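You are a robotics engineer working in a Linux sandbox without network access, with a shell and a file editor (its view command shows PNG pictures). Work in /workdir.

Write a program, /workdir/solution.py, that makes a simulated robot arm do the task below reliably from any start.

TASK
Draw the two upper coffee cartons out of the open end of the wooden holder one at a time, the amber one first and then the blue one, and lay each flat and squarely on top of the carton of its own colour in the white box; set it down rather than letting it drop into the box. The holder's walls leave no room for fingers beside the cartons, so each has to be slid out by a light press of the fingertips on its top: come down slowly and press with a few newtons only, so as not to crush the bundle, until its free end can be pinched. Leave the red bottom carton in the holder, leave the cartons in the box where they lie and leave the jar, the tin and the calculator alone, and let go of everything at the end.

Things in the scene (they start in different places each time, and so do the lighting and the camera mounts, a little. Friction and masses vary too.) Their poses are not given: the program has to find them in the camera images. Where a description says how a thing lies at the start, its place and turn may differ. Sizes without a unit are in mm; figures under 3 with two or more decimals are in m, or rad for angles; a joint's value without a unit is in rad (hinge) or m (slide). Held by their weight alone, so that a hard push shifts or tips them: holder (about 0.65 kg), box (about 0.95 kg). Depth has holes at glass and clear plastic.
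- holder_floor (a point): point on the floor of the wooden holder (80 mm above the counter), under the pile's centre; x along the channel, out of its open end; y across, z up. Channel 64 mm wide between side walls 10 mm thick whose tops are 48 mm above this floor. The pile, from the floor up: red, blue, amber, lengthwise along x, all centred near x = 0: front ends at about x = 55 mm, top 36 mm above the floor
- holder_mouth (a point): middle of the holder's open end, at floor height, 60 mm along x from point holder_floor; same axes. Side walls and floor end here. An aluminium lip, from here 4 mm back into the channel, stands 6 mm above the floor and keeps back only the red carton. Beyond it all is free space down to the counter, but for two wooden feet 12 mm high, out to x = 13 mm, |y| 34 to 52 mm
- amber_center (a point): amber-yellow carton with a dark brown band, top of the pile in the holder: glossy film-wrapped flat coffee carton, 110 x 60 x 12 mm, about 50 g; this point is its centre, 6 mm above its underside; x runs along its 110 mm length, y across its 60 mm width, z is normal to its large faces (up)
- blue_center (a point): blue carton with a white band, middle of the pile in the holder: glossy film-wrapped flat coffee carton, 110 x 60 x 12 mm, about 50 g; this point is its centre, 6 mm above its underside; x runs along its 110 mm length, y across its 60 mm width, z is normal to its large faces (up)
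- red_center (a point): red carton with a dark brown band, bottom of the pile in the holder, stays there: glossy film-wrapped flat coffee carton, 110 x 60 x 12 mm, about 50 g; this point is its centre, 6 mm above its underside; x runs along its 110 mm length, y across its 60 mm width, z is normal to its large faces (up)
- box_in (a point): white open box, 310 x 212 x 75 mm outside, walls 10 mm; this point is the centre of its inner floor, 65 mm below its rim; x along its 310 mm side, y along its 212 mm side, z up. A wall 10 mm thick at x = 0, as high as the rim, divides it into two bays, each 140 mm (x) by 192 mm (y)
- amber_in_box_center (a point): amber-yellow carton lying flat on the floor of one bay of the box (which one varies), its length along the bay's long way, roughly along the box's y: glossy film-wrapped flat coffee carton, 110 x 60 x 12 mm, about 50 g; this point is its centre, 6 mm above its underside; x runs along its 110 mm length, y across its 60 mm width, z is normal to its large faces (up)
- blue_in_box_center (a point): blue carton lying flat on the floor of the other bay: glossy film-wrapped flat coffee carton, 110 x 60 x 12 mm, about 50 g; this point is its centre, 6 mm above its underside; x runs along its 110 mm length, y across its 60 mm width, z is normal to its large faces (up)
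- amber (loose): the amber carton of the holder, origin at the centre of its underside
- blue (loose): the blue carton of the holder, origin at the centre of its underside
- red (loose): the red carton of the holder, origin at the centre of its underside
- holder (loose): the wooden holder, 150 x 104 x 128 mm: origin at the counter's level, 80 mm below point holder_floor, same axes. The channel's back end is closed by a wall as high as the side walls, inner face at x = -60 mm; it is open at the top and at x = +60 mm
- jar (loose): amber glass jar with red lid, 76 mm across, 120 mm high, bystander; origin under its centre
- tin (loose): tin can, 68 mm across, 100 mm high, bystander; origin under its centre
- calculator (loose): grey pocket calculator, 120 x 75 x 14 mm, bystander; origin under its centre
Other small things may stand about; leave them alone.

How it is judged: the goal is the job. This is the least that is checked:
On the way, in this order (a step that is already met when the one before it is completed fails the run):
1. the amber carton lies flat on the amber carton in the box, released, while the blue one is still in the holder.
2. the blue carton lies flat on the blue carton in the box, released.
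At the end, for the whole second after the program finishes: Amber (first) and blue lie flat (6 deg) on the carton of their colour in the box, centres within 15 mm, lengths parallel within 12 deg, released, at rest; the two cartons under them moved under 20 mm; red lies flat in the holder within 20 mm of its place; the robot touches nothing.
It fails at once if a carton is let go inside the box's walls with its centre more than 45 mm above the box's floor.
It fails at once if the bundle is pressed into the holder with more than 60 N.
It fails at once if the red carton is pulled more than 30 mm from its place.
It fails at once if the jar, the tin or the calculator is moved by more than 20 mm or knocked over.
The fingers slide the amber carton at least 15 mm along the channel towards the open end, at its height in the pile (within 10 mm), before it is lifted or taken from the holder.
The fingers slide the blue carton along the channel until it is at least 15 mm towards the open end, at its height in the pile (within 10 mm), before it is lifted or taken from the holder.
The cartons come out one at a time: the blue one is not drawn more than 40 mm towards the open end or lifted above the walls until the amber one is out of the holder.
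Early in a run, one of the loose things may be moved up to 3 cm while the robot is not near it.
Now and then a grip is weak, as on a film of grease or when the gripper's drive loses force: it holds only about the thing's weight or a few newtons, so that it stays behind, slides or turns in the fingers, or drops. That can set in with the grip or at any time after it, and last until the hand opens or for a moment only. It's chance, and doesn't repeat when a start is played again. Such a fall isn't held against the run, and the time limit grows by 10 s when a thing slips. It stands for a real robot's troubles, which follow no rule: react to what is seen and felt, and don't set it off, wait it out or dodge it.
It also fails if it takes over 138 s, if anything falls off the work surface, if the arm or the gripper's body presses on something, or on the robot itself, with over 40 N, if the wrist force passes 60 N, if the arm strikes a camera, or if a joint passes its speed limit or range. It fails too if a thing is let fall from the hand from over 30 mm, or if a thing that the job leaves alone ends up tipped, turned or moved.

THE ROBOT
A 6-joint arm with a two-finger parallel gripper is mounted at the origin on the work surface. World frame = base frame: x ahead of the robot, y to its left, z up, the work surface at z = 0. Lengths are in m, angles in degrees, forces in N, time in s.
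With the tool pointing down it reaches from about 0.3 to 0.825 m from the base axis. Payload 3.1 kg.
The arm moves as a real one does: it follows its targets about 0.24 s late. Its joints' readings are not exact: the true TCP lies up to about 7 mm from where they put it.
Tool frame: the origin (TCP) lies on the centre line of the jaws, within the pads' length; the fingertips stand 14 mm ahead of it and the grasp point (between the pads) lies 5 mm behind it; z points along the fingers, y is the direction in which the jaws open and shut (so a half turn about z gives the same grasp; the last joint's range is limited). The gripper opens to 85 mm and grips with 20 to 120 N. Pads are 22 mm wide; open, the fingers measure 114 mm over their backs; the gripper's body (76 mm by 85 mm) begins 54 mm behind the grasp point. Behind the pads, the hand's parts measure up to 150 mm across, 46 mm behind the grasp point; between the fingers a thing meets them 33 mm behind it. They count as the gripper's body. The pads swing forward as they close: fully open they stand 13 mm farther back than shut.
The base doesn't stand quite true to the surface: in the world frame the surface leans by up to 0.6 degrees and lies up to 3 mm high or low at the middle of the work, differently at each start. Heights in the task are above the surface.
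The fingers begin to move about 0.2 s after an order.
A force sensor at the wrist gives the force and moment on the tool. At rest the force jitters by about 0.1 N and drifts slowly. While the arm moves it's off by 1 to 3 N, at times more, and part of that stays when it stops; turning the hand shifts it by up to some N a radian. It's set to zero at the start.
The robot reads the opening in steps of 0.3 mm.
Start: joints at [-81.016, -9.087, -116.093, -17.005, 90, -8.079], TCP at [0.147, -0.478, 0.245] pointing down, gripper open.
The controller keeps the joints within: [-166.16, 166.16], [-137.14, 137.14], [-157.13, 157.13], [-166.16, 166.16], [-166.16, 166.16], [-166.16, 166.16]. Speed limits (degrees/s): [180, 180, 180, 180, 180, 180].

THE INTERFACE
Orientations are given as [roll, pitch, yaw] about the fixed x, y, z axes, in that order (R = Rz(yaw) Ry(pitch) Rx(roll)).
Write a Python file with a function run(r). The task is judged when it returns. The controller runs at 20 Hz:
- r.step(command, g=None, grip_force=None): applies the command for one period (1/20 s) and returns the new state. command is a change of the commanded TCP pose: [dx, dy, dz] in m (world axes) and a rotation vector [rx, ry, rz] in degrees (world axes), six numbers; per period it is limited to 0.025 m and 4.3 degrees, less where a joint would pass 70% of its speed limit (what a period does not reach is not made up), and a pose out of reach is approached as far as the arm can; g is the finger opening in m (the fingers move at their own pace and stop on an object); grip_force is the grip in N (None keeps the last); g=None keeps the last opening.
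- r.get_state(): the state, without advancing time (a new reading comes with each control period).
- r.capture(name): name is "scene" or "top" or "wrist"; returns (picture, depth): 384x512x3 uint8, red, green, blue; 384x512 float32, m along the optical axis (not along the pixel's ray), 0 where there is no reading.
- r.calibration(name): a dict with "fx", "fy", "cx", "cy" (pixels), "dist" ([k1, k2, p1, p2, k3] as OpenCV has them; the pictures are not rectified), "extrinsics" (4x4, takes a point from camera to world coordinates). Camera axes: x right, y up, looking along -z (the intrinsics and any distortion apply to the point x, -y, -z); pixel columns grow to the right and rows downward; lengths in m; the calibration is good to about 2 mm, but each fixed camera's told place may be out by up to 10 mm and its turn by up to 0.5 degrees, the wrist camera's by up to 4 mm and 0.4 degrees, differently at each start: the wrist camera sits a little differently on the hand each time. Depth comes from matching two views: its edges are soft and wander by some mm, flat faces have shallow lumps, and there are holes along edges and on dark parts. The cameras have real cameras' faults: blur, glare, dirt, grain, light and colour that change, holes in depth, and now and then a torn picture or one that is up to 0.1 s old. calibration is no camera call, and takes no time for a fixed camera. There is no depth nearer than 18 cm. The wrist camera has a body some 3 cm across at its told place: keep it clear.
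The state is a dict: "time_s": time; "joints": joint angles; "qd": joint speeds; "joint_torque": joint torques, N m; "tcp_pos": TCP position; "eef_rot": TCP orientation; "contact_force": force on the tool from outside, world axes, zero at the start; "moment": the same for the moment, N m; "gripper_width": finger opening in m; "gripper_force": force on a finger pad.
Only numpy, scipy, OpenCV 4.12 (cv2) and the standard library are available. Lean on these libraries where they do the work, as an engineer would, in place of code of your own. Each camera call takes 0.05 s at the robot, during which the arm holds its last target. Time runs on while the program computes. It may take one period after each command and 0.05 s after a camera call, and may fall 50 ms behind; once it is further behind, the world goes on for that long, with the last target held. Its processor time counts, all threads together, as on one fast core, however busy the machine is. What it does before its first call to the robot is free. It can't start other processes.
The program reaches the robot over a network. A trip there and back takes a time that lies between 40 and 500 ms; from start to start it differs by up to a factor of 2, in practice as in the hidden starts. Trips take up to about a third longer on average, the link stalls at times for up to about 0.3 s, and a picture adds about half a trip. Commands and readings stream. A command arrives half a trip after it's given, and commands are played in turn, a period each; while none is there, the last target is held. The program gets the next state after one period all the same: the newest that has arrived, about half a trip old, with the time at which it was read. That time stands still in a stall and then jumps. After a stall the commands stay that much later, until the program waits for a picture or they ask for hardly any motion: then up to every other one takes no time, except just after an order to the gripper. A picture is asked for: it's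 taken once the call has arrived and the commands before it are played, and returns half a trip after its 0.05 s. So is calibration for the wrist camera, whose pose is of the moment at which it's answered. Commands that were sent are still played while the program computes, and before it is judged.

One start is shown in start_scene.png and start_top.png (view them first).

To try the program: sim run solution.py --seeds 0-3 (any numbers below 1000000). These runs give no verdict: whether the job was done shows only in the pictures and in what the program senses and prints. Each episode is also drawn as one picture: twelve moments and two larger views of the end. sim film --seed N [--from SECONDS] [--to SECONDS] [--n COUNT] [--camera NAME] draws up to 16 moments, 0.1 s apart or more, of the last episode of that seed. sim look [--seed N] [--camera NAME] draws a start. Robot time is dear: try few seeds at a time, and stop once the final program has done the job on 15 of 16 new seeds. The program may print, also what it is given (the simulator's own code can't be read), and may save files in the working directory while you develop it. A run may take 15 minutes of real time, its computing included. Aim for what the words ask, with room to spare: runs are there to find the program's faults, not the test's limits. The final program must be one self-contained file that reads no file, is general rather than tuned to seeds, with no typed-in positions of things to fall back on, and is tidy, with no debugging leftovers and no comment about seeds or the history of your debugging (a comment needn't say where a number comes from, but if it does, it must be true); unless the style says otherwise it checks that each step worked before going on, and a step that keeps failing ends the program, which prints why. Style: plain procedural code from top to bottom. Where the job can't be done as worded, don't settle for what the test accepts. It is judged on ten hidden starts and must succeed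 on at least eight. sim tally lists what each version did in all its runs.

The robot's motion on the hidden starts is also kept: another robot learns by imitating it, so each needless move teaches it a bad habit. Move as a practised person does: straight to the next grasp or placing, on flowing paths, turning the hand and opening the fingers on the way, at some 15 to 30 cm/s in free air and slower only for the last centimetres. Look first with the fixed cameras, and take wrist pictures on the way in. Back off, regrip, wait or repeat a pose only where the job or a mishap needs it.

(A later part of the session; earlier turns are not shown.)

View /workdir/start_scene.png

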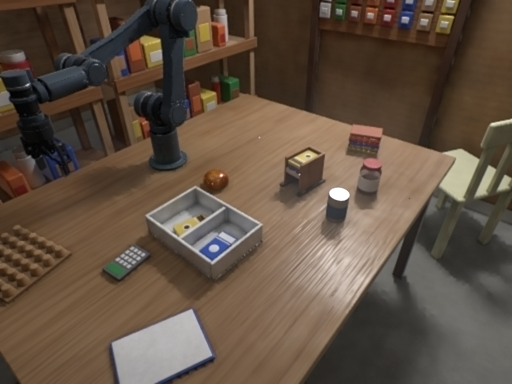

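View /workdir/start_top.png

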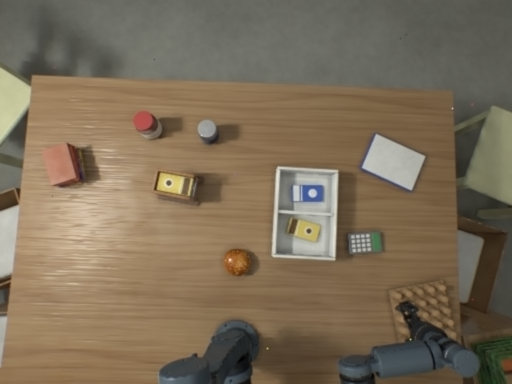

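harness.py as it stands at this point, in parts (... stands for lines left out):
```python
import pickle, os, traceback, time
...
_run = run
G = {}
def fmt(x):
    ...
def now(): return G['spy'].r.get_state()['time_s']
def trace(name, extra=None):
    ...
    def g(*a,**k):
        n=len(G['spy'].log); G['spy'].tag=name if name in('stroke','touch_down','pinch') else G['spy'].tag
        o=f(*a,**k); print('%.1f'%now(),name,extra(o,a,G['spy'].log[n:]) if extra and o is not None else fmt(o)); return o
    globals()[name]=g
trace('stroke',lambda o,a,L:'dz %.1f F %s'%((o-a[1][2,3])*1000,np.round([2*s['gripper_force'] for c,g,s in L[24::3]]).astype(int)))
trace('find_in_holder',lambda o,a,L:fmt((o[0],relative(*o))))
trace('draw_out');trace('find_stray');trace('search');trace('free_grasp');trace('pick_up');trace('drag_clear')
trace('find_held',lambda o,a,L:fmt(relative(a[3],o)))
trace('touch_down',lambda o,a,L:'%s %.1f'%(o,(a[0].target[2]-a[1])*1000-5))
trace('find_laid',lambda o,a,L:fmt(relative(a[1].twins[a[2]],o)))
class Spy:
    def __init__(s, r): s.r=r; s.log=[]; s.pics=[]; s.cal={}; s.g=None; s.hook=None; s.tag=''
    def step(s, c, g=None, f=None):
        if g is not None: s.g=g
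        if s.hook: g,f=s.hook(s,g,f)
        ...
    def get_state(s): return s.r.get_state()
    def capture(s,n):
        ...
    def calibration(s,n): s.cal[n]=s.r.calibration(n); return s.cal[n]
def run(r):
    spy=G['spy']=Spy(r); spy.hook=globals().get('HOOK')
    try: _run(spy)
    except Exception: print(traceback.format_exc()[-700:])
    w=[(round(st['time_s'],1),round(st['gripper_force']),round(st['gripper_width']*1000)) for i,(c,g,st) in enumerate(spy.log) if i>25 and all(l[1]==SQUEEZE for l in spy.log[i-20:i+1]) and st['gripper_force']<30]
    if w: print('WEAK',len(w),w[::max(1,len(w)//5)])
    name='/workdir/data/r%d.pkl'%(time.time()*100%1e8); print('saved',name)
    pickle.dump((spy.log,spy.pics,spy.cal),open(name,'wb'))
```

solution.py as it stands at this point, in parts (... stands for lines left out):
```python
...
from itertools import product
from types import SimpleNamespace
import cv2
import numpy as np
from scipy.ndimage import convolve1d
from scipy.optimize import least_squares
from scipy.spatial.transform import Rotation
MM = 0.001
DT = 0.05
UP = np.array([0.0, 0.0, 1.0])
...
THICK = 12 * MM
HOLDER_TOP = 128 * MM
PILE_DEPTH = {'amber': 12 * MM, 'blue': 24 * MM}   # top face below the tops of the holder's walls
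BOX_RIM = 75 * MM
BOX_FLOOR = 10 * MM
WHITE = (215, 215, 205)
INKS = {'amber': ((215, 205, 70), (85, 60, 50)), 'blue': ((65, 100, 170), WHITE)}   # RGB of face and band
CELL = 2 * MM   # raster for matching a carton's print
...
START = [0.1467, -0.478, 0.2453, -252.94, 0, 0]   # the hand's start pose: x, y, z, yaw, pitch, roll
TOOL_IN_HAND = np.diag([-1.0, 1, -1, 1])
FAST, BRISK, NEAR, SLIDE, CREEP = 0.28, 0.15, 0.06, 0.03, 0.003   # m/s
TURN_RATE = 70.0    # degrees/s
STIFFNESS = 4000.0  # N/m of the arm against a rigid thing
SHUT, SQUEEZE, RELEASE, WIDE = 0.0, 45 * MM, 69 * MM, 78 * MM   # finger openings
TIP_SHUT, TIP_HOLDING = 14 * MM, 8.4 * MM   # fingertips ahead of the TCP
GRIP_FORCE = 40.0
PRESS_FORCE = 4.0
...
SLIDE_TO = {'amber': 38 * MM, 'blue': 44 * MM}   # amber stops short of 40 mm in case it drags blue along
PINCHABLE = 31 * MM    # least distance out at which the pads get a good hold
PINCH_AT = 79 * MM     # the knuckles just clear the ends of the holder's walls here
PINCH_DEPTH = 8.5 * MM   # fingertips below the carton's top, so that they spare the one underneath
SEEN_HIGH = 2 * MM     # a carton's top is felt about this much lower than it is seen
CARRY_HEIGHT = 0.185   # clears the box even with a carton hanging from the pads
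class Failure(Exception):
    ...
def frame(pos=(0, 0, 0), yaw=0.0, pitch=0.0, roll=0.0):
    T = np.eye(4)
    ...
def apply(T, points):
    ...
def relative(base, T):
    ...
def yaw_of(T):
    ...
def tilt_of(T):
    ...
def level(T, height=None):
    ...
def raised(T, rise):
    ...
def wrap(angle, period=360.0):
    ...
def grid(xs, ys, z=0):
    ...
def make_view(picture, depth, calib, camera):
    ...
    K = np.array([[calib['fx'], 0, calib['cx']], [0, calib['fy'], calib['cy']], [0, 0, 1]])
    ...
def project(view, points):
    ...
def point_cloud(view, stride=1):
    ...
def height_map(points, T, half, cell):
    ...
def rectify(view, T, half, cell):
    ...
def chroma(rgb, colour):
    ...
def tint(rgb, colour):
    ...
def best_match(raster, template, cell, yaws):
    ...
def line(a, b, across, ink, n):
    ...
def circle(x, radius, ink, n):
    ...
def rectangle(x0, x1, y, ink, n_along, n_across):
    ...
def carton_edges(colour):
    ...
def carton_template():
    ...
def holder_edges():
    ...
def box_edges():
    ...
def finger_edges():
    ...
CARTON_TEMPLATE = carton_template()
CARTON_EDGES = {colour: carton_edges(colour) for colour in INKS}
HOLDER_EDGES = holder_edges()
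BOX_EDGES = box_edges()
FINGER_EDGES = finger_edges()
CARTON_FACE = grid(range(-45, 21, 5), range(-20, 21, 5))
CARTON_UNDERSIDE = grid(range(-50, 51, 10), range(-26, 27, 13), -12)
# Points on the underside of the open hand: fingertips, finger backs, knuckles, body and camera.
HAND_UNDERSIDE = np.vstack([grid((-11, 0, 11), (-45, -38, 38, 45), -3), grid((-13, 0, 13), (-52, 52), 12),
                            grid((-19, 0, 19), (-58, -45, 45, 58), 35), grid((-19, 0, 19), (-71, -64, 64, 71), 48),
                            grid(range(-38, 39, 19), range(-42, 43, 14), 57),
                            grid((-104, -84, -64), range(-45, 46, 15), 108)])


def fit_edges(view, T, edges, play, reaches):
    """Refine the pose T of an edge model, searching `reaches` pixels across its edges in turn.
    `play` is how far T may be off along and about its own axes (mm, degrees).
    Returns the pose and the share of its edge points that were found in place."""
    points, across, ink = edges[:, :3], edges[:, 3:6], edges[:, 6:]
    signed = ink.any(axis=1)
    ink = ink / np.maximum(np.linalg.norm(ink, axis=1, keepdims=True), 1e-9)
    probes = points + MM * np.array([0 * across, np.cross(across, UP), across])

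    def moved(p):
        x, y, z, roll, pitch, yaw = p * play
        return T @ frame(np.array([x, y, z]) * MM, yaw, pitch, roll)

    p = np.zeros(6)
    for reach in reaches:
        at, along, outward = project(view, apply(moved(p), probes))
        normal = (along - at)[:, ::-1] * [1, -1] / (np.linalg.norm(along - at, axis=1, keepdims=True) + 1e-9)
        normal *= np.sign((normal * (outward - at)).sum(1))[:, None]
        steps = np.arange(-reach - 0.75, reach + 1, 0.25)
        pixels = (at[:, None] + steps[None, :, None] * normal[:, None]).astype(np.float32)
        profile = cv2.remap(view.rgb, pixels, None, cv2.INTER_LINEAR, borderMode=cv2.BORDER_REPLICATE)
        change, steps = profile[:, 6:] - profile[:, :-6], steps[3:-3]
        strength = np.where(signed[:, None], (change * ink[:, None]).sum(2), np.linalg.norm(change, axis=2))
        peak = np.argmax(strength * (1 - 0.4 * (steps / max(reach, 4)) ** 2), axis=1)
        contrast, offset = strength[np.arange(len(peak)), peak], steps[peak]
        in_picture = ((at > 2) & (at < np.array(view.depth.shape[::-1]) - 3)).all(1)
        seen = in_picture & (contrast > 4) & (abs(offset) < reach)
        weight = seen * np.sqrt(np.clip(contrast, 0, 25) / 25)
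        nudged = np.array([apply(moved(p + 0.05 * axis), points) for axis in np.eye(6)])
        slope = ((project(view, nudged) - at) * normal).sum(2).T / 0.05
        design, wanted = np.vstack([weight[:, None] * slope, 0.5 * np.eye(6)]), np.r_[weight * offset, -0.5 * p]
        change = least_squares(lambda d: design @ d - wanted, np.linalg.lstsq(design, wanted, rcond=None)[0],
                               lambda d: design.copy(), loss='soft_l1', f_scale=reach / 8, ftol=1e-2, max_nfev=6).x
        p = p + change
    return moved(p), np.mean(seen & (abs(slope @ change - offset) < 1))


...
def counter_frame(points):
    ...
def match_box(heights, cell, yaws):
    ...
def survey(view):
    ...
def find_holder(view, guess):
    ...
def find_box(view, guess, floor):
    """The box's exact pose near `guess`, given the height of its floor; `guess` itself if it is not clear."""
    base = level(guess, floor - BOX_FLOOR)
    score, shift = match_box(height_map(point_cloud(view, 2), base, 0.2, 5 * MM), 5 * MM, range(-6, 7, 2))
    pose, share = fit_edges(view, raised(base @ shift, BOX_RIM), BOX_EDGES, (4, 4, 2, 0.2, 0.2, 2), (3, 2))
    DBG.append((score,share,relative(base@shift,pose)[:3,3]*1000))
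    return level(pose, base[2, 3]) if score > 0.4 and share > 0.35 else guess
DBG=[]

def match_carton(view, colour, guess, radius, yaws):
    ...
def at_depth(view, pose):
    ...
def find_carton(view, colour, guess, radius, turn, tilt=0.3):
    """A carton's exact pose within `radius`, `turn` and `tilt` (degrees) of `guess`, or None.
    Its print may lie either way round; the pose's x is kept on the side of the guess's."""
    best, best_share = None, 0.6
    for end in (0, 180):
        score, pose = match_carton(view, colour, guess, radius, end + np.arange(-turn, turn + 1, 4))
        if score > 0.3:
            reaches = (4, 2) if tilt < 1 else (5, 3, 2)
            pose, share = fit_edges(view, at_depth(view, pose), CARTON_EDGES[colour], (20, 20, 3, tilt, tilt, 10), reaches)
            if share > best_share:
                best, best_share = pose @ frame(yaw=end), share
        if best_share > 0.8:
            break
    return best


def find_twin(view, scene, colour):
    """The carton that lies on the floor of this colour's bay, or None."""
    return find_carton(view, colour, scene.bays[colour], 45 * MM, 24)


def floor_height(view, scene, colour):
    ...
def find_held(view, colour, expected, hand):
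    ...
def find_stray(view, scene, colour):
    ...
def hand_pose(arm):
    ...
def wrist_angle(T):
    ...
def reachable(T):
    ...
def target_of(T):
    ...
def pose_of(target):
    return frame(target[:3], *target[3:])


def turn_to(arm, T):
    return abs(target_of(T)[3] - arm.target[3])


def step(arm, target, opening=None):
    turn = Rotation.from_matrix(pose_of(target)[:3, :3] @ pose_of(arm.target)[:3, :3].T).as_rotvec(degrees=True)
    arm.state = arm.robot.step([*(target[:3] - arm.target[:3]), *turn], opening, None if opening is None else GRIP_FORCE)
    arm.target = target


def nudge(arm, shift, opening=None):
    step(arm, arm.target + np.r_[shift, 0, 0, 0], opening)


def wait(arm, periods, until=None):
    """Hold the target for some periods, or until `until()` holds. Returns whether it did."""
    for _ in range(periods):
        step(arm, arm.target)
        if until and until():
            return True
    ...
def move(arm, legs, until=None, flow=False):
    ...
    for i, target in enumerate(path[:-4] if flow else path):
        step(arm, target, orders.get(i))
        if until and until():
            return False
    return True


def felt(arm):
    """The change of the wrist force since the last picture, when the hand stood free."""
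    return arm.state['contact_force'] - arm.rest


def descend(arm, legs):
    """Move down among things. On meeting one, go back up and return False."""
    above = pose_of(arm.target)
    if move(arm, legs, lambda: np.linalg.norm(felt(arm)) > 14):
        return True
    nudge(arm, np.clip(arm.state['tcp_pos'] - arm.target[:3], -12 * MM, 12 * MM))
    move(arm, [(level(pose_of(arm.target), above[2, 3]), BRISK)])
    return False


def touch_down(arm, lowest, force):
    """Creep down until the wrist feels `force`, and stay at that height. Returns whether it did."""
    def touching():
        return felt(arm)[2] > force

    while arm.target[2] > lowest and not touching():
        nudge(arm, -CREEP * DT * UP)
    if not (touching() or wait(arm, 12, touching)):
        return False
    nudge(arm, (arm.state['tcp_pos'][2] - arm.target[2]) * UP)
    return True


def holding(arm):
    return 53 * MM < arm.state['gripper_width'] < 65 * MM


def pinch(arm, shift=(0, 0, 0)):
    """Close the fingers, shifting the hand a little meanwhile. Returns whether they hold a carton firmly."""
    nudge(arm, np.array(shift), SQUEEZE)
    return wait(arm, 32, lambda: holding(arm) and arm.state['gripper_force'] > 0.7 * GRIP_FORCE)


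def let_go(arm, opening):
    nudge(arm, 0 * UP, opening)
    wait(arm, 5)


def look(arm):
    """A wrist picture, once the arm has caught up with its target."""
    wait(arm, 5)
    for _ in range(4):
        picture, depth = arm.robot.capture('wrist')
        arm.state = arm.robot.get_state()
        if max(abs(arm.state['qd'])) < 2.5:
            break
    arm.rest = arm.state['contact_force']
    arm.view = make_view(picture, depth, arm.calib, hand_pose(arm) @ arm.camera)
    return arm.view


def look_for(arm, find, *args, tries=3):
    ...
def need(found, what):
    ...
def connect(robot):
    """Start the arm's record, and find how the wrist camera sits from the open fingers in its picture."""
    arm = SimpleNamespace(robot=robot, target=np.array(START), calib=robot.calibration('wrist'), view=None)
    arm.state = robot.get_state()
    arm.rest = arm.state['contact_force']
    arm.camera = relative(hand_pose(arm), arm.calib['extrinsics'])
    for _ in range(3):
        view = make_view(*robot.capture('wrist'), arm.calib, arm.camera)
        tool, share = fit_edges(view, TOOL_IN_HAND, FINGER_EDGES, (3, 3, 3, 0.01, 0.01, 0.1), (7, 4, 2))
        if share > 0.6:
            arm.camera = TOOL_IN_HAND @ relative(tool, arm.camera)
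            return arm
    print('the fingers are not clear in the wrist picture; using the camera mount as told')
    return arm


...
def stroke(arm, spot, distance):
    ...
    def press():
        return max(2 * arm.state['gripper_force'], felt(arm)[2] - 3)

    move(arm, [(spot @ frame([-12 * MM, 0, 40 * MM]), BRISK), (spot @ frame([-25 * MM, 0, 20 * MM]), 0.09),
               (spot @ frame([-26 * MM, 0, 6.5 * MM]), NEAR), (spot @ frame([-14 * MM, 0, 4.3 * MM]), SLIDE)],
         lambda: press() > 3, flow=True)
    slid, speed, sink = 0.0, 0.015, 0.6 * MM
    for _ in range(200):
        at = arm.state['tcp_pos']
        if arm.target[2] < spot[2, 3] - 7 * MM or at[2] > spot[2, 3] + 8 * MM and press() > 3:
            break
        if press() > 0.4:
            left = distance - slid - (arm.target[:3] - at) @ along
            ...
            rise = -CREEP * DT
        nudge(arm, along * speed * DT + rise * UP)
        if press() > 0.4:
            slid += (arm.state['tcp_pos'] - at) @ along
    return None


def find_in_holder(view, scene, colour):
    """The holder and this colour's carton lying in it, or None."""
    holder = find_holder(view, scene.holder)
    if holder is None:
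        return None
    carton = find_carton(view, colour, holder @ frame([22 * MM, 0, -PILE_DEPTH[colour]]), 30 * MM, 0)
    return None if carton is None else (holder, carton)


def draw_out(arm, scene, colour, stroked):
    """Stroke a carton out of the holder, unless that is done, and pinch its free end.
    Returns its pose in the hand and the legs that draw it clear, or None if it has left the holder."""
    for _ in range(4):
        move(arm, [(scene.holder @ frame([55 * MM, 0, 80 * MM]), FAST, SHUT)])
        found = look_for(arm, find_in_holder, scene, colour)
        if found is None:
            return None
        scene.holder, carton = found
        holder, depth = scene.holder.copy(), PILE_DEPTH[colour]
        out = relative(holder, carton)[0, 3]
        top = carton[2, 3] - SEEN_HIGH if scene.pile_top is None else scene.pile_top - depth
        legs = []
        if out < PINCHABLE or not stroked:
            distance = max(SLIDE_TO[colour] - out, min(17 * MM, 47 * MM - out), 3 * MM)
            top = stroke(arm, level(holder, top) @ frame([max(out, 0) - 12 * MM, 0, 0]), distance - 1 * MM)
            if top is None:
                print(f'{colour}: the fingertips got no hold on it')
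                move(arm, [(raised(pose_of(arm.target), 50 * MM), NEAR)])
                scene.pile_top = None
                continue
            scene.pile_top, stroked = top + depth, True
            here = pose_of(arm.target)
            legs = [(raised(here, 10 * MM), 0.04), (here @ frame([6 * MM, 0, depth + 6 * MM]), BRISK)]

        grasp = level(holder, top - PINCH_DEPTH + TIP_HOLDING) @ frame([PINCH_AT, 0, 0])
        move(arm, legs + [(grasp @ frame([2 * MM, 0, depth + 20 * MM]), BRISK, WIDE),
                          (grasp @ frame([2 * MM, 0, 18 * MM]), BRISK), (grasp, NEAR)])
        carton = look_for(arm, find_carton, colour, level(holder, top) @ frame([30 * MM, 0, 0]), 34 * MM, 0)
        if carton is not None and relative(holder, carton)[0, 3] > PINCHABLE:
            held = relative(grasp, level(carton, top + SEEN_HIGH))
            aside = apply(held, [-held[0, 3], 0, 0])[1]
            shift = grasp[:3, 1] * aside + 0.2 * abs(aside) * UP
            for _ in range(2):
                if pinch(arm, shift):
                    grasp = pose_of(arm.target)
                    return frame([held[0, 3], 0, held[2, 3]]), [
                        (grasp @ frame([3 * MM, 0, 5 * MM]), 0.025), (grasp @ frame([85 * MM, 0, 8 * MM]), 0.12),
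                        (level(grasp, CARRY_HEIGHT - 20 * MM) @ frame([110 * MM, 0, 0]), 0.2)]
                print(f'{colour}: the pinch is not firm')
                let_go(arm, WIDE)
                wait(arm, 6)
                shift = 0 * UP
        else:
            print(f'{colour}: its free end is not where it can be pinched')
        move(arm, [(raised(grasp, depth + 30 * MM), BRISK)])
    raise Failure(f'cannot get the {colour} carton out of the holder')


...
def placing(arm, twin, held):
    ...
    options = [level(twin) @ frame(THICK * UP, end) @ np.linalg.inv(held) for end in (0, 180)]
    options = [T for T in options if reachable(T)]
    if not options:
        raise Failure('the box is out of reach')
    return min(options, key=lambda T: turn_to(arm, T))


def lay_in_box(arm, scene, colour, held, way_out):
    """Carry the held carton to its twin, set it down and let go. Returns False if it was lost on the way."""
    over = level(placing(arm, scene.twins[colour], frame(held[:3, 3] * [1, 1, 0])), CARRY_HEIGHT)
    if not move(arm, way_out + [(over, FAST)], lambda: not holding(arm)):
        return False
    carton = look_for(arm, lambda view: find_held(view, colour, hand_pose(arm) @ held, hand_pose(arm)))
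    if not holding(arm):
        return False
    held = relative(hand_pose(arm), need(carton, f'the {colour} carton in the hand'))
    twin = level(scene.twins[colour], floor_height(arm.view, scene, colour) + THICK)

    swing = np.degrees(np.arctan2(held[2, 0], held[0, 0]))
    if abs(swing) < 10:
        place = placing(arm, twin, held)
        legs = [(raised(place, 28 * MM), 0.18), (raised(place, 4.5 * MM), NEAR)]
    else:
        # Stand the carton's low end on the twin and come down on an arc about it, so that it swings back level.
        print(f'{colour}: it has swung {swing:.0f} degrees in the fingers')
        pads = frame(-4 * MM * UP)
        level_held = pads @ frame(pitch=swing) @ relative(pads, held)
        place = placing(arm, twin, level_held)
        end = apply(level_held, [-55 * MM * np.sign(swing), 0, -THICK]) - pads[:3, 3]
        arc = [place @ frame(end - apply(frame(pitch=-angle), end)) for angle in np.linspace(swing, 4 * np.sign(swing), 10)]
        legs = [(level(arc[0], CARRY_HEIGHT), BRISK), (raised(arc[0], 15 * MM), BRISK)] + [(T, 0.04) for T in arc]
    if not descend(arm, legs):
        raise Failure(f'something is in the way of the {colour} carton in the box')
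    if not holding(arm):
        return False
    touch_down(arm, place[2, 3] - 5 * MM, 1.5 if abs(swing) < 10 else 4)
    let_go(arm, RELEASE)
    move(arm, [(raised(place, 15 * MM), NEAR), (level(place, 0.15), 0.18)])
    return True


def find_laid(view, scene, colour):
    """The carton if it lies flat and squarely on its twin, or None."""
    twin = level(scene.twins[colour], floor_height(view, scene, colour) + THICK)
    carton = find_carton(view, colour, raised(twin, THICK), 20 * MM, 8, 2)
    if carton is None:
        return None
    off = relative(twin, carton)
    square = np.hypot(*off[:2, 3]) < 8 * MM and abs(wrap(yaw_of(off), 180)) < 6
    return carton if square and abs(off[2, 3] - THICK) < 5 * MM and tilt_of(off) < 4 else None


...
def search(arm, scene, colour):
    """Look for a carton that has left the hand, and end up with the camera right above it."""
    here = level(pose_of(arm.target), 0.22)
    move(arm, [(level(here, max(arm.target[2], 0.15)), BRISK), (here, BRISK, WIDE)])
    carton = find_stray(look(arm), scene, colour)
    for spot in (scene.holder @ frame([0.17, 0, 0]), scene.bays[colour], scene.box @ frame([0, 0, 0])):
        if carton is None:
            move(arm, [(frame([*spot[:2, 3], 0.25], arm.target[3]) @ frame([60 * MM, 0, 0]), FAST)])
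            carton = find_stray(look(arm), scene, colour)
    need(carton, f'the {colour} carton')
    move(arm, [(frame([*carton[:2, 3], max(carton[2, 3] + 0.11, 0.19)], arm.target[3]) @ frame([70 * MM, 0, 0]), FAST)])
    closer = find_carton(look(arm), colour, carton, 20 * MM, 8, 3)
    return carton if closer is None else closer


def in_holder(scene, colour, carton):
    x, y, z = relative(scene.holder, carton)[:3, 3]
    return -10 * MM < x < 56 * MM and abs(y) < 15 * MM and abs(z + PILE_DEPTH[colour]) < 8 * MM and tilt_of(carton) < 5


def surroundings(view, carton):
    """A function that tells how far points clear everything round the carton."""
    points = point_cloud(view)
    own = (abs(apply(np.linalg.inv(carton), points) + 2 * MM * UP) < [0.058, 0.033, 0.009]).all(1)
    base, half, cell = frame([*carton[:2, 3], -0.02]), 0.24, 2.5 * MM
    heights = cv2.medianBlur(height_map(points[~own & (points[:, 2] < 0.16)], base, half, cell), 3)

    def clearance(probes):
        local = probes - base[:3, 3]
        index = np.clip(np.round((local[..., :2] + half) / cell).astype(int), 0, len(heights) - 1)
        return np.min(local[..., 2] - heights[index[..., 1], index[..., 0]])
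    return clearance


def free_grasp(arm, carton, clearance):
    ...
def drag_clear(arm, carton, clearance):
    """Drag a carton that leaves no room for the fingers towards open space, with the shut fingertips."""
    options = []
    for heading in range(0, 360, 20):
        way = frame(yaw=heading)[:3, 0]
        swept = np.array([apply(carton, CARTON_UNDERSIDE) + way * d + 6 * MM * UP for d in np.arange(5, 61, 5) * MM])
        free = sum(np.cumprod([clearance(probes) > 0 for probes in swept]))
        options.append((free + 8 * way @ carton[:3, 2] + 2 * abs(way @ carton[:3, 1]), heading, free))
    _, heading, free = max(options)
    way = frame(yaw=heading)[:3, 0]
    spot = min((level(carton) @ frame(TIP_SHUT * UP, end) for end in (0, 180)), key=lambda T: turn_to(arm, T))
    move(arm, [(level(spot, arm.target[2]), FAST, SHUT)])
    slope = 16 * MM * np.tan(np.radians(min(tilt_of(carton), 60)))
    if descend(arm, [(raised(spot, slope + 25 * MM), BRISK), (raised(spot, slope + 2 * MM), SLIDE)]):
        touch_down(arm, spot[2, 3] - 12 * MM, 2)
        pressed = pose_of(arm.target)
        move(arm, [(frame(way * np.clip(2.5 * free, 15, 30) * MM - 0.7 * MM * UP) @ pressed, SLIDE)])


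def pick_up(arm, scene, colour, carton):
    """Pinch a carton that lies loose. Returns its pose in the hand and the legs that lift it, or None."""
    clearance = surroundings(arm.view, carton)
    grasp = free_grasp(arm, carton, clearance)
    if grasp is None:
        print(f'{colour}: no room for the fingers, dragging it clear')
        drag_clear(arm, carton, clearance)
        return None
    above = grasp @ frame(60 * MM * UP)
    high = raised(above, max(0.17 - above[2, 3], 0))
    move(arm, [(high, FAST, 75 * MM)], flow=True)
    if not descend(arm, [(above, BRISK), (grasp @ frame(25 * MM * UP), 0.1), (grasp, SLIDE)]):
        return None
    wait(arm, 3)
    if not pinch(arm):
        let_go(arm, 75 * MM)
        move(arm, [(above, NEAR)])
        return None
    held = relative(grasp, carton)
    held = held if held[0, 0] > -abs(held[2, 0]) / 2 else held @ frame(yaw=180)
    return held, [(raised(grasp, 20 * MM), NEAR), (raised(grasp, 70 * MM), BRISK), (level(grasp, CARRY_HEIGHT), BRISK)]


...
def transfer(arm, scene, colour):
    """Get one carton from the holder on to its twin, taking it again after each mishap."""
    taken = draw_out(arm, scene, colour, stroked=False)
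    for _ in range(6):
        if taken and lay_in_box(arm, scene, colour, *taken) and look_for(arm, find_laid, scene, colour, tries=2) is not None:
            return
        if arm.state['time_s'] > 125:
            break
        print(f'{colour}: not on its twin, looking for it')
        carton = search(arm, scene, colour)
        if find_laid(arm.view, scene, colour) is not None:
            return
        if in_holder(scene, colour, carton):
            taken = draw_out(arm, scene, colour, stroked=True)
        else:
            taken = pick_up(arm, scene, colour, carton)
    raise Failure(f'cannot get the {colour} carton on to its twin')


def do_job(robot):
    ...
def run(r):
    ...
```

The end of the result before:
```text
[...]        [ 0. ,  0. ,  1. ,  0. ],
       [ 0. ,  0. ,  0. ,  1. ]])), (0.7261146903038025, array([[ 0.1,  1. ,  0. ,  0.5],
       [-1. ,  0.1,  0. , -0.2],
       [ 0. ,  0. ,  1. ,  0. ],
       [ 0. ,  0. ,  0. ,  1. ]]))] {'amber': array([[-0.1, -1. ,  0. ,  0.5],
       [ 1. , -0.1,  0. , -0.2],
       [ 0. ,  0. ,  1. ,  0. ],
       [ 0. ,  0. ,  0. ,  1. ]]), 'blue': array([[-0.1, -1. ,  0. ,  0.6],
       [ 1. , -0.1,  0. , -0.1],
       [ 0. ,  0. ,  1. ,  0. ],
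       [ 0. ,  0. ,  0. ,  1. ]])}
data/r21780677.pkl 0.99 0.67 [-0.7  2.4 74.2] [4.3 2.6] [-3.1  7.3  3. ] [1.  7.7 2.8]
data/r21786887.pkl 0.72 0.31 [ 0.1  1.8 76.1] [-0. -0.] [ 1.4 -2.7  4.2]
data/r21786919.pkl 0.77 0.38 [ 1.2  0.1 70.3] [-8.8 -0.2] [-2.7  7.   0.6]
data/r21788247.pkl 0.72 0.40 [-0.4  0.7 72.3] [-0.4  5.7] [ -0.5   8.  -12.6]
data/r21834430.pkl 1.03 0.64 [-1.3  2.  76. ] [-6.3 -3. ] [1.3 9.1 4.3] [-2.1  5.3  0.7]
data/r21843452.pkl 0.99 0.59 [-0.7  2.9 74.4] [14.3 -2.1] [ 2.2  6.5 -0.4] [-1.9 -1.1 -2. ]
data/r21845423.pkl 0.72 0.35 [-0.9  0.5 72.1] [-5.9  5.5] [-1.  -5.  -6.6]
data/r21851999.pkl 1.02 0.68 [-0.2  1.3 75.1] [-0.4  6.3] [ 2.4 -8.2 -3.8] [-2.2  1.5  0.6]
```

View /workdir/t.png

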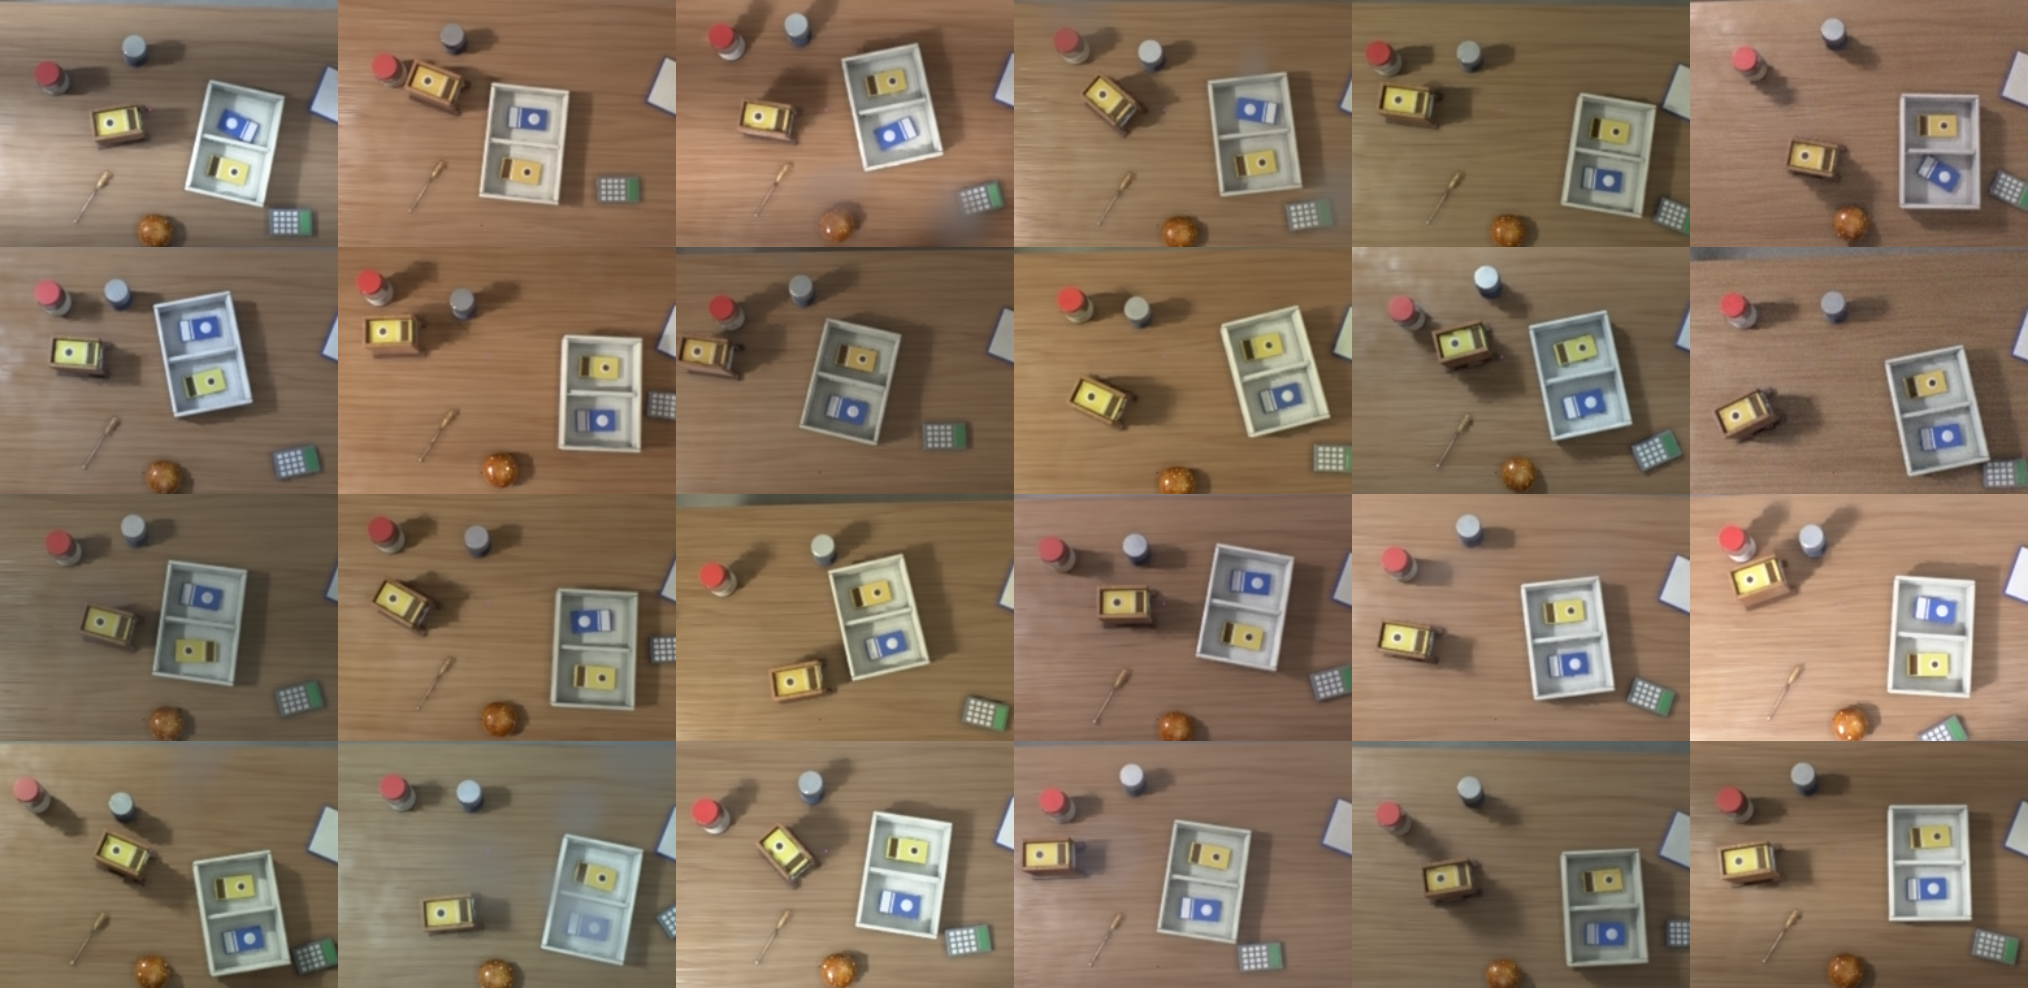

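```bash
cd /workdir; python3 - <<'E'
s=open('solution.py').read()
def rep(a,b):
    global s
    assert s.count(a)==1,(s.count(a),a)
    s=s.replace(a,b)
def between(a,b,new):
    global s
    i=s.index(a);j=s.index(b,i);s=s[:i]+new+s[j:]
rep("    DBG.append((score,share,relative(base@shift,pose)[:3,3]*1000))\n","")
rep("else guess\nDBG=[]\n","else base\n\n")
rep("score > 0.4 and share > 0.35 else base","score > 0.4 and share > 0.25 else base")
rep('''"""The box's exact pose near `guess`, given the height of its floor; `guess` itself if it is not clear."""''','''"""The box's exact pose near `guess`, given the height of its floor; the guess stands if it is not clear."""''')
between("# Points on the underside of the open hand","def fit_edges",'''# Points on the underside of the hand, opened to RELEASE: the fingers from tip to knuckle, the body and the camera.
FINGERS = np.vstack([grid((-12, 0, 12), (-y, y), z) for y, z in
                     ((36, -3), (43, -3), (48, 10), (53, 24), (58, 33), (62, 38), (65, 41), (67, 46))])
HAND_UNDERSIDE = np.vstack([FINGERS, grid((-19, 19), (-46, -36, 36, 46), 34),
                            grid(range(-38, 39, 19), range(-42, 43, 14), 57),
                            grid((-104, -84, -64), range(-45, 46, 15), 108)])


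''')
rep("end + np.arange(-turn, turn + 1, 4))","end + np.linspace(-turn, turn, 2 * round(turn / 5) + 1))")
rep("scene.bays[colour], 45 * MM, 24)","scene.bays[colour], 40 * MM, 90)")
between("def step(arm","def nudge",'''def step(arm, target, opening=None):
    """Command a target, in as many periods as the controller's limit on a step asks for."""
    periods = int(np.linalg.norm(target[:3] - arm.target[:3]) / (20 * MM)) + 1
    for goal in np.linspace(arm.target, target, periods + 1)[1:]:
        turn = Rotation.from_matrix(pose_of(goal)[:3, :3] @ pose_of(arm.target)[:3, :3].T).as_rotvec(degrees=True)
        command = [*(goal[:3] - arm.target[:3]), *turn]
        arm.before, arm.state = arm.state, arm.robot.step(command, opening, None if opening is None else GRIP_FORCE)
        arm.target = goal


''')
between("def felt(arm)","def let_go",'''def felt(arm):
    """The change of the wrist force since the last picture, when the hand stood free.
    The smaller of the last two readings is taken, to be rid of spikes."""
    return min((state['contact_force'] - arm.rest for state in (arm.state, arm.before)), key=np.linalg.norm)


def back_off(arm, height):
    """Take the pressure off at once and go straight up."""
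    nudge(arm, arm.state['tcp_pos'] - arm.target[:3])
    move(arm, [(raised(pose_of(arm.target), height - arm.target[2]), BRISK)])


def descend(arm, legs):
    """Move down among things. Stops and returns False on meeting one."""
    return move(arm, legs, lambda: np.linalg.norm(felt(arm)) > 10)


def touch_down(arm, lowest, force):
    """Creep down until the wrist feels `force` or the target is at `lowest`, and stay there."""
    def touching():
        creeping = arm.state['tcp_pos'][2] - arm.target[2] < 4.5 * MM   # a faster arm misreads small forces
        return felt(arm)[2] > (force if creeping else 7)

    while arm.target[2] > lowest and not touching():
        nudge(arm, -CREEP * DT * UP)
    if touching() or wait(arm, 12, touching):
        nudge(arm, (arm.state['tcp_pos'][2] - arm.target[2]) * UP)


def holding(arm):
    return 53 * MM < arm.state['gripper_width'] < 65 * MM


def pinch(arm):
    """Close the fingers. Returns whether they have a carton between them."""
    nudge(arm, 0 * UP, SQUEEZE)
    wait(arm, 30, lambda: holding(arm) and arm.state['gripper_force'] > GRIP_FORCE / 2)
    return holding(arm)


''')
rep("""    arm.rest = arm.state['contact_force']
    arm.view =""","""    if np.linalg.norm(arm.state['tcp_pos'] - arm.target[:3]) > 5 * MM:   # the controller has cut a command short
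        arm.target = target_of(hand_pose(arm))
    arm.before, arm.rest = arm.state, arm.state['contact_force']
    arm.view =""")
rep("    arm.state = robot.get_state()\n    arm.rest","    arm.before = arm.state = robot.get_state()\n    arm.rest")
rep("left = distance - slid - (arm.target[:3] - at) @ along","give = 0.5 * MM * np.clip(press() - 5, 0, 6)   # the arm yields to the drag of a firmer press\n            left = distance + give - slid - (arm.target[:3] - at) @ along")
rep("at[2] > spot[2, 3] + 8 * MM and press() > 3:","press() > 20:")
rep("""    return None if carton is None else (holder, carton)""","""    return (holder, carton) if carton is not None and in_holder(holder, colour, carton) else None""")
between("def in_holder(","def surroundings","")
rep("def find_in_holder(",'''def in_holder(holder, colour, carton):
    x, y, z = relative(holder, carton)[:3, 3]
    return -7 * MM < x < 56 * MM and abs(y) < 8 * MM and abs(z + PILE_DEPTH[colour]) < 7 * MM and tilt_of(carton) < 6


def find_in_holder(''')
rep("in_holder(scene, colour, carton):\n            taken","in_holder(scene.holder, colour, carton):\n            taken")
rep("frame([55 * MM, 0, 80 * MM])","frame([55 * MM, 0, 85 * MM])")
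rep("move(arm, [(raised(pose_of(arm.target), 50 * MM), NEAR)])","back_off(arm, holder[2, 3] + 40 * MM)")
rep("depth + 6 * MM]), BRISK)]","depth + 10 * MM]), BRISK)]")
rep("depth + 20 * MM]), BRISK, WIDE)","depth + 24 * MM]), BRISK, WIDE)")
between("            aside = apply(held","        move(arm, [(raised(grasp, depth",'''            aside = apply(held, [-held[0, 3], 0, 0])[1]
            if abs(aside) > 2 * MM:
                grasp = grasp @ frame([0, aside, 0])
                move(arm, [(grasp, NEAR)])
            if pinch(arm):
                # It rises as it is drawn, off the carton below and clear of whatever stands before the mouth.
                rim = level(grasp, holder[2, 3])
                return frame(held[:3, 3] * [1, 0, 1]), [
                    (grasp @ frame([3 * MM, 0, 5 * MM]), SLIDE), (rim @ frame([16 * MM, 0, -8 * MM]), 0.08),
                    (rim @ frame([80 * MM, 0, 8 * MM]), BRISK), (rim @ frame([105 * MM, 0, 40 * MM]), 0.2)]
            let_go(arm, WIDE)
        print(f'{colour}: could not pinch its free end')
''')
between("def lay_in_box","def find_laid",'''def roll_clear(place, held, box, margin):
    """The bay is barely wider than the knuckles. Where one would meet a wall, roll the hand about
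    the carton's lower edge just enough to lift it clear."""
    def overlap(T):
        x, _, z = apply(relative(box, T), FINGERS).T
        return np.max(np.minimum(abs(abs(x) - 75 * MM) - 70 * MM, BOX_RIM - z)) + margin

    options = []
    for roll in sorted(range(-12, 13), key=abs):
        edge = held @ frame([0, -30 * MM * np.sign(roll), -THICK])
        options.append(place @ edge @ frame(roll=roll) @ np.linalg.inv(edge))
    return min(options, key=lambda T: max(overlap(T), 0))


def carry(arm, legs):
    """Carry the pinched carton along the legs. Returns whether it is still in the hand.
    A grip that goes slack before the hand is under way is taken afresh."""
    start = pose_of(arm.target)

    def slack():
        return arm.state['gripper_force'] < GRIP_FORCE / 3 and np.linalg.norm(arm.target[:3] - start[:3, 3]) < 25 * MM

    for _ in range(4):
        if move(arm, legs, lambda: slack() or not holding(arm)) or not slack():
            return holding(arm)
        print('the grip has gone slack, taking it afresh')
        nudge(arm, 0 * UP, RELEASE)
        move(arm, [(start, NEAR)])
        wait(arm, 6)
        if not pinch(arm):
            return False
    raise Failure('the grip keeps going slack')


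def way_down(arm, scene, twin, held, margin):
    """The hand's pose at set-down, and the legs that lead to just above it."""
    swing = np.degrees(np.arctan2(held[2, 0], held[0, 0]))
    if abs(swing) < 10:
        place = roll_clear(placing(arm, twin, held), held, scene.box, margin)
        return place, [(raised(place, 28 * MM), 0.18), (raised(place, 4.5 * MM), NEAR)]
    # Stand the carton's low end on the twin and come down on an arc about it, so that it swings back level.
    print(f'the carton has swung {swing:.0f} degrees in the fingers')
    pads = frame(-4 * MM * UP)
    held = pads @ frame(pitch=swing) @ relative(pads, held)
    place = roll_clear(placing(arm, twin, held), held, scene.box, margin)
    end = apply(held, [-55 * MM * np.sign(swing), 0, -THICK]) - pads[:3, 3]
    angles = np.linspace(swing, 4 * np.sign(swing), 10)
    arc = [place @ frame(end - apply(frame(pitch=-angle), end)) for angle in angles]
    return place, [(level(arc[0], CARRY_HEIGHT), BRISK), (raised(arc[0], 15 * MM), BRISK)] + [(T, 0.04) for T in arc]


def lay_in_box(arm, scene, colour, held, way_out):
    """Carry the held carton to its twin, set it down and let go. Returns False if it was lost on the way."""
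    over = level(placing(arm, scene.twins[colour], frame(held[:3, 3] * [1, 1, 0])), CARRY_HEIGHT)
    if not carry(arm, way_out + [(over, FAST)]):
        return False
    for margin in (1 * MM, 4 * MM, 7 * MM):
        carton = look_for(arm, lambda view: find_held(view, colour, hand_pose(arm) @ held, hand_pose(arm)))
        if not holding(arm):
            return False
        held = relative(hand_pose(arm), need(carton, f'the {colour} carton in the hand'))
        floor = floor_height(arm.view, scene, colour)
        scene.box = find_box(arm.view, scene.box, floor)
        place, legs = way_down(arm, scene, level(scene.twins[colour], floor + THICK), held, margin)
        if descend(arm, legs):
            touch_down(arm, place[2, 3] - 5 * MM, 1.5 if len(legs) == 2 else 4)
            if arm.state['tcp_pos'][2] < place[2, 3] + 9 * MM:
                let_go(arm, RELEASE)
                move(arm, [(raised(place, 15 * MM), NEAR), (level(place, 0.15), 0.18)])
                return True
        print(f'{colour}: met something on the way down')
        back_off(arm, CARRY_HEIGHT)
    raise Failure(f'cannot get the {colour} carton down into the box')


''')
rep("""    need(carton, f'the {colour} carton')
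""","""    if in_holder(scene.holder, colour, need(carton, f'the {colour} carton')):
        return carton
""")
rep("scene.box @ frame([0, 0, 0])","scene.box")
rep('''"""Look for a carton that has left the hand, and end up with the camera right above it."""''','''"""Look for a carton that has left the hand; unless it is in the holder, end up with the camera above it."""''')
rep("(high, FAST, 75 * MM)","(high, FAST, RELEASE)")
rep("""(grasp, SLIDE)]):
        return None""","""(grasp, SLIDE)]):
        back_off(arm, high[2, 3])
        return None""")
rep("let_go(arm, 75 * MM)","let_go(arm, RELEASE)")
rep("""- 0.7 * MM * UP) @ pressed, SLIDE)])
""","""- 0.7 * MM * UP) @ pressed, SLIDE)])
    else:
        back_off(arm, spot[2, 3] + 40 * MM)
""")
open('solution.py','w').write(s)
h=open('harness.py').read()
h=h.replace("trace('touch_down',lambda o,a,L:'%s %.1f'%(o,(a[0].target[2]-a[1])*1000-5))","""_td=touch_down
def touch_down(arm,lo,f): _td(arm,lo,f); print('%.1f touch_down %.1f'%(now(),(arm.target[2]-lo)*1000-5),felt(arm))
trace('roll_clear',lambda o,a,L:'%.0f box %s'%(tilt_of(relative(a[0],o)),fmt(a[2])))""")
h=h.replace("except Exception: print(traceback.format_exc()[-700:])","except BaseException: print(traceback.format_exc()[-500:])")
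open('harness.py','w').write(h)
E
cat solution.py harness.py > dev.py; sim run dev.py --seeds 15,16,25,37,21,41 | grep -v -E "drawn|printed"
```

View /workdir/s.png

```text
seed 15: ran (46.9 s, 0.21 s of it while the program computed)
  peaks (forces smoothed over 0.04 s; joint_speed as a share of its limit): {'wrist_N': 7.62, 'joint_speed': 0.24}
    6.6 find_in_holder <[447.4 295.4 126.6] -101.7 t0.0> <[  0.1  -0.2 -11.8] -0.1 t0.1>
    11.9 stroke dz -0.5 F [0 0 0 0 0 0 0 0 0 0 0 0 0 0 0 0 0 0 0 1 2 5 6 6 4 4 5 5]
    14.9 draw_out <[-40.3  -0.    2.1] 0.0 t0.0>
    18.4 find_held <[-40.8  -0.2   1.8] 0.8 t0.5>
    18.4 roll_clear 5 box <[ 573.1 -217.9   -6.4] 13.7 t0.0>
    21.6 touch_down 1.6 [-0.4  0.2  1.5]
    24.0 find_laid <[-2.5 -0.1 16.7] -0.0 t0.8>
    27.0 find_in_holder <[446.8 296.3 125.1] -102.0 t0.0> <[ -0.3   0.2 -22.3] -0.4 t0.1>
    32.4 stroke dz 0.0 F [0 0 0 0 0 0 0 0 0 0 0 0 0 0 0 0 0 0 1 3 5 6 4 5 5 6 5 5]
    35.5 draw_out <[-34.1  -0.    2.1] 0.0 t0.0>
    39.2 find_held <[-34.8   0.2   1.3] 0.4 t0.2>
    39.2 roll_clear 0 box <[ 572.  -217.1   -5.6] 13.5 t0.0>
    43.1 touch_down 0.0 [-0.6  0.3  2.7]
    45.4 find_laid <[-0.5 -0.7 15.5] 0.2 t1.0>
    done: both cartons lie on their twins
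    saved /workdir/data/r21908098.pkl
seed 16: ran (48.03 s, 0.17 s of it while the program computed)
  peaks (forces smoothed over 0.04 s; joint_speed as a share of its limit): {'wrist_N': 15.95, 'joint_speed': 0.24}
    7.1 find_in_holder <[432.  313.3 127.6] -86.7 t0.0> <[ -1.   -0.4 -10.8] -0.0 t0.1>
    12.8 stroke dz -0.8 F [0 0 0 0 0 0 0 0 0 0 0 0 0 0 0 0 0 0 0 0 0 2 3 6 8 7 5 5 5 6]
    16.5 draw_out <[-38.5  -0.    2.1] 0.0 t0.0>
    19.9 find_held <[-38.    0.9   2.7] -0.9 t0.4>
    19.9 roll_clear 12 box <[ 575.  -120.6    0.9] -5.8 t0.0>
    22.0 touch_down 7.1 [ 2.2 -1.1  2.6]
    24.3 find_laid <[-0.5  1.3 17.3] 0.2 t1.0>
    27.2 find_in_holder <[432.2 310.6 126.6] -87.2 t0.0> <[ -1.3   0.1 -21.3] -0.1 t0.0>
    32.7 stroke dz 0.1 F [0 0 0 0 0 0 0 0 0 0 0 0 0 0 0 0 0 0 1 2 3 5 7 5 5 6 6 6 6]
    36.5 draw_out <[-36.7  -0.    2.1] 0.0 t0.0>
    40.2 find_held <[-35.5   0.3  -4.2] -0.1 t9.1>
    40.2 roll_clear 5 box <[ 574.8 -122.2    1.1] -6.5 t0.0>
    44.0 touch_down 0.4 [-0.   0.4  2. ]
    46.5 find_laid <[-1.3 -0.6 14.1] 0.2 t2.3>
    done: both cartons lie on their twins
    WEAK 20 [(36.7, 23, 59), (36.9, 20, 60), (37.1, 20, 60), (37.3, 20, 60), (37.5, 20, 60)]
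    saved /workdir/data/r21908740.pkl
seed 25: ran (46.41 s, 0.16 s of it while the program computed)
  peaks (forces smoothed over 0.04 s; joint_speed as a share of its limit): {'wrist_N': 12.02, 'joint_speed': 0.22}
    6.7 find_in_holder <[464.6 101.  126.7] -100.1 t0.0> <[  0.   -0.5 -12.5] -0.1 t0.2>
    11.7 stroke dz 1.2 F [0 0 0 0 0 0 0 0 0 0 0 0 0 0 0 0 1 3 6 7 7 5 3 4 5]
    15.5 draw_out <[-40.2  -0.    2.1] 0.0 t0.0>
    18.6 find_held <[-39.4   0.4  -4.2] -0.1 t6.7>
    18.6 roll_clear 1 box <[ 481.9 -240.3    0.4] -1.6 t0.0>
    22.8 touch_down -1.1 [ 0.1 -0.   1.5]
    25.4 find_laid <[-0.2 -0.3 15.9] 0.3 t0.9>
    28.0 find_in_holder <[461.8  98.6 125.5] -101.8 t0.0> <[ -1.   -0.7 -22.4] -0.2 t0.1>
    33.4 stroke dz 0.1 F [0 0 0 0 0 0 0 0 0 0 0 0 0 0 0 0 0 0 0 2 4 7 6 4 3 4 5 5 5]
    36.8 draw_out <[-37.5  -0.    2.1] 0.0 t0.0>
    40.0 find_held <[-36.6  -0.2   1.3] 1.0 t0.8>
    40.0 roll_clear 0 box <[ 475.3 -243.5   -3.5] -2.1 t0.0>
    42.4 touch_down 4.9 [-0.8  0.4  3.4]
    44.9 find_laid <[-0.5 -1.7 10.4] 0.1 t1.2>
    done: both cartons lie on their twins
    WEAK 25 [(15.7, 26, 59), (15.9, 21, 60), (16.2, 21, 60), (16.4, 20, 60), (16.7, 20, 60)]
    saved /workdir/data/r21908396.pkl
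seed 37: ran (54.47 s, 0.19 s of it while the program computed)
  peaks (forces smoothed over 0.04 s; joint_speed as a share of its limit): {'wrist_N': 12.72, 'joint_speed': 0.26}
    8.0 find_in_holder <[675.  231.4 121.7] -72.2 t0.0> <[ -0.3   0.1 -11.7] 0.0 t0.1>
    13.4 stroke dz 0.2 F [0 0 0 0 0 0 0 0 0 0 0 0 0 0 0 0 0 0 0 2 3 5 7 7 7 7 7 8]
    amber: could not pinch its free end
    18.2 find_in_holder <[671.2 235.2 122.4] -72.4 t0.0> <[33.2 -1.1 -9.8] 0.3 t0.0>
    21.4 draw_out <[-46.5  -0.    2.1] 0.0 t0.0>
    25.3 find_held <[-45.6  -0.4   1.9] 0.8 t0.5>
    25.3 roll_clear 3 box <[ 509.6 -213.    -4.9] -5.4 t0.0>
    27.9 touch_down 4.4 [-0.6 -0.1  3.9]
    30.4 find_laid <[-0.4 -1.8 17.6] 0.4 t0.2>
    34.4 find_in_holder <[669.9 234.  120.1] -71.7 t0.0> <[ -0.7   0.7 -21.3] 0.0 t0.1>
    40.0 stroke dz 0.1 F [0 0 0 0 0 0 0 0 0 0 0 0 0 0 0 0 0 0 0 1 3 5 7 8 7 7 7 7 7 8]
    43.5 draw_out <[-41.   -0.    2.1] 0.0 t0.0>
    47.3 find_held <[-40.1  -0.6   0.9] 1.1 t1.3>
    47.3 roll_clear 0 box <[ 514.1 -213.5   -3.4] -4.9 t0.0>
    50.3 touch_down 2.9 [-0.6  0.1  2.5]
    52.9 find_laid <[ 0.8 -1.5 10.8] 0.3 t1.9>
    done: both cartons lie on their twins
    saved /workdir/data/r21909545.pkl
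seed 21: ran (44.99 s, 0.11 s of it while the program computed)
  peaks (forces smoothed over 0.04 s; joint_speed as a share of its limit): {'wrist_N': 7.3, 'joint_speed': 0.31}
    6.5 find_in_holder <[647.4 165.4 127.7] -107.6 t0.0> <[  1.8  -0.2 -12.1] 0.1 t0.3>
    12.6 stroke dz -1.5 F [0 0 0 0 0 0 0 0 0 0 0 0 0 0 0 0 0 0 0 0 0 0 1 3 5 6 5 4 5 6 6 6 6]
    15.4 draw_out <[-37.4  -0.    2.1] 0.0 t0.0>
    18.3 find_held <[-36.8   0.3  -1.2] -0.0 t4.4>
    18.3 roll_clear 4 box <[504.9 -80.1   0.1] -3.9 t0.0>
    21.2 touch_down 2.4 [0.  0.4 2.3]
    23.5 find_laid <[-0.1 -1.8 18.6] 0.2 t1.0>
    25.8 find_in_holder <[647.6 159.7 124.4] -108.9 t0.0> <[  1.3   0.7 -20.6] 0.1 t0.0>
    31.2 stroke dz 0.1 F [0 0 0 0 0 0 0 0 0 0 0 0 0 0 0 0 0 0 1 2 4 5 5 5 5 5 5 5]
    34.2 draw_out <[-36.9  -0.    2.1] 0.0 t0.0>
    36.9 find_held <[-37.   -0.6   1.8] 1.9 t0.5>
    36.9 roll_clear 1 box <[500.2 -80.3   2.4] -3.4 t0.0>
    41.2 touch_down -1.7 [-0.5  0.4  2.1]
    43.5 find_laid <[-0.6 -1.2 11.5] 0.2 t1.1>
    done: both cartons lie on their twins
    WEAK 14 [(15.8, 25, 59), (15.9, 25, 59), (16.0, 24, 59), (16.1, 24, 59), (16.2, 24, 59), (16.3, 24, 59), (16.4, 24, 59)]
    saved /workdir/data/r21918554.pkl
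seed 41: ran (47.85 s, 0.12 s of it while the program computed)
  peaks (forces smoothed over 0.04 s; joint_speed as a share of its limit): {'wrist_N': 11.69, 'joint_speed': 0.21}
    7.9 find_in_holder <[596.1 321.  121.6] -88.0 t0.0> <[  0.1   0.8 -10.1] 0.2 t0.7>
    12.8 stroke dz 1.3 F [0 0 0 0 0 0 0 0 0 1 0 0 0 0 0 0 0 2 3 5 6 6 5 5 5]
    16.2 draw_out <[-46.1  -0.    2.1] 0.0 t0.0>
    19.7 find_held <[-45.   -0.4   2.3] 0.9 t1.0>
    19.7 roll_clear 0 box <[525.6 -91.8  -0.1] -9.5 t0.0>
    22.7 touch_down 2.6 [-0.4  0.2  1.9]
    25.2 find_laid <[ 0.3 -1.3 17.1] 0.4 t1.7>
    28.2 find_in_holder <[596.  322.1 122.5] -88.5 t0.0> <[ -0.2   0.8 -20.7] 0.1 t0.2>
    33.7 stroke dz 0.1 F [0 0 0 0 0 0 0 0 0 0 0 0 0 0 0 0 0 0 0 1 2 4 5 6 6 5 6 5 5]
    37.2 draw_out <[-38.7  -0.    2.1] 0.0 t0.0>
    40.7 find_held <[-37.2   0.3  -4.7] 0.1 t8.5>
    40.7 roll_clear 1 box <[522.7 -87.2  -0.3] -9.5 t0.0>
    43.8 touch_down 2.5 [-0.4  0.2  2.3]
    46.3 find_laid <[-1.  -2.2 12.6] 0.3 t2.9>
    done: both cartons lie on their twins
    WEAK 20 [(37.5, 29, 59), (37.7, 27, 59), (37.9, 27, 59), (38.1, 27, 59), (38.3, 26, 59)]
    saved /workdir/data/r21919657.pkl
6 run
```

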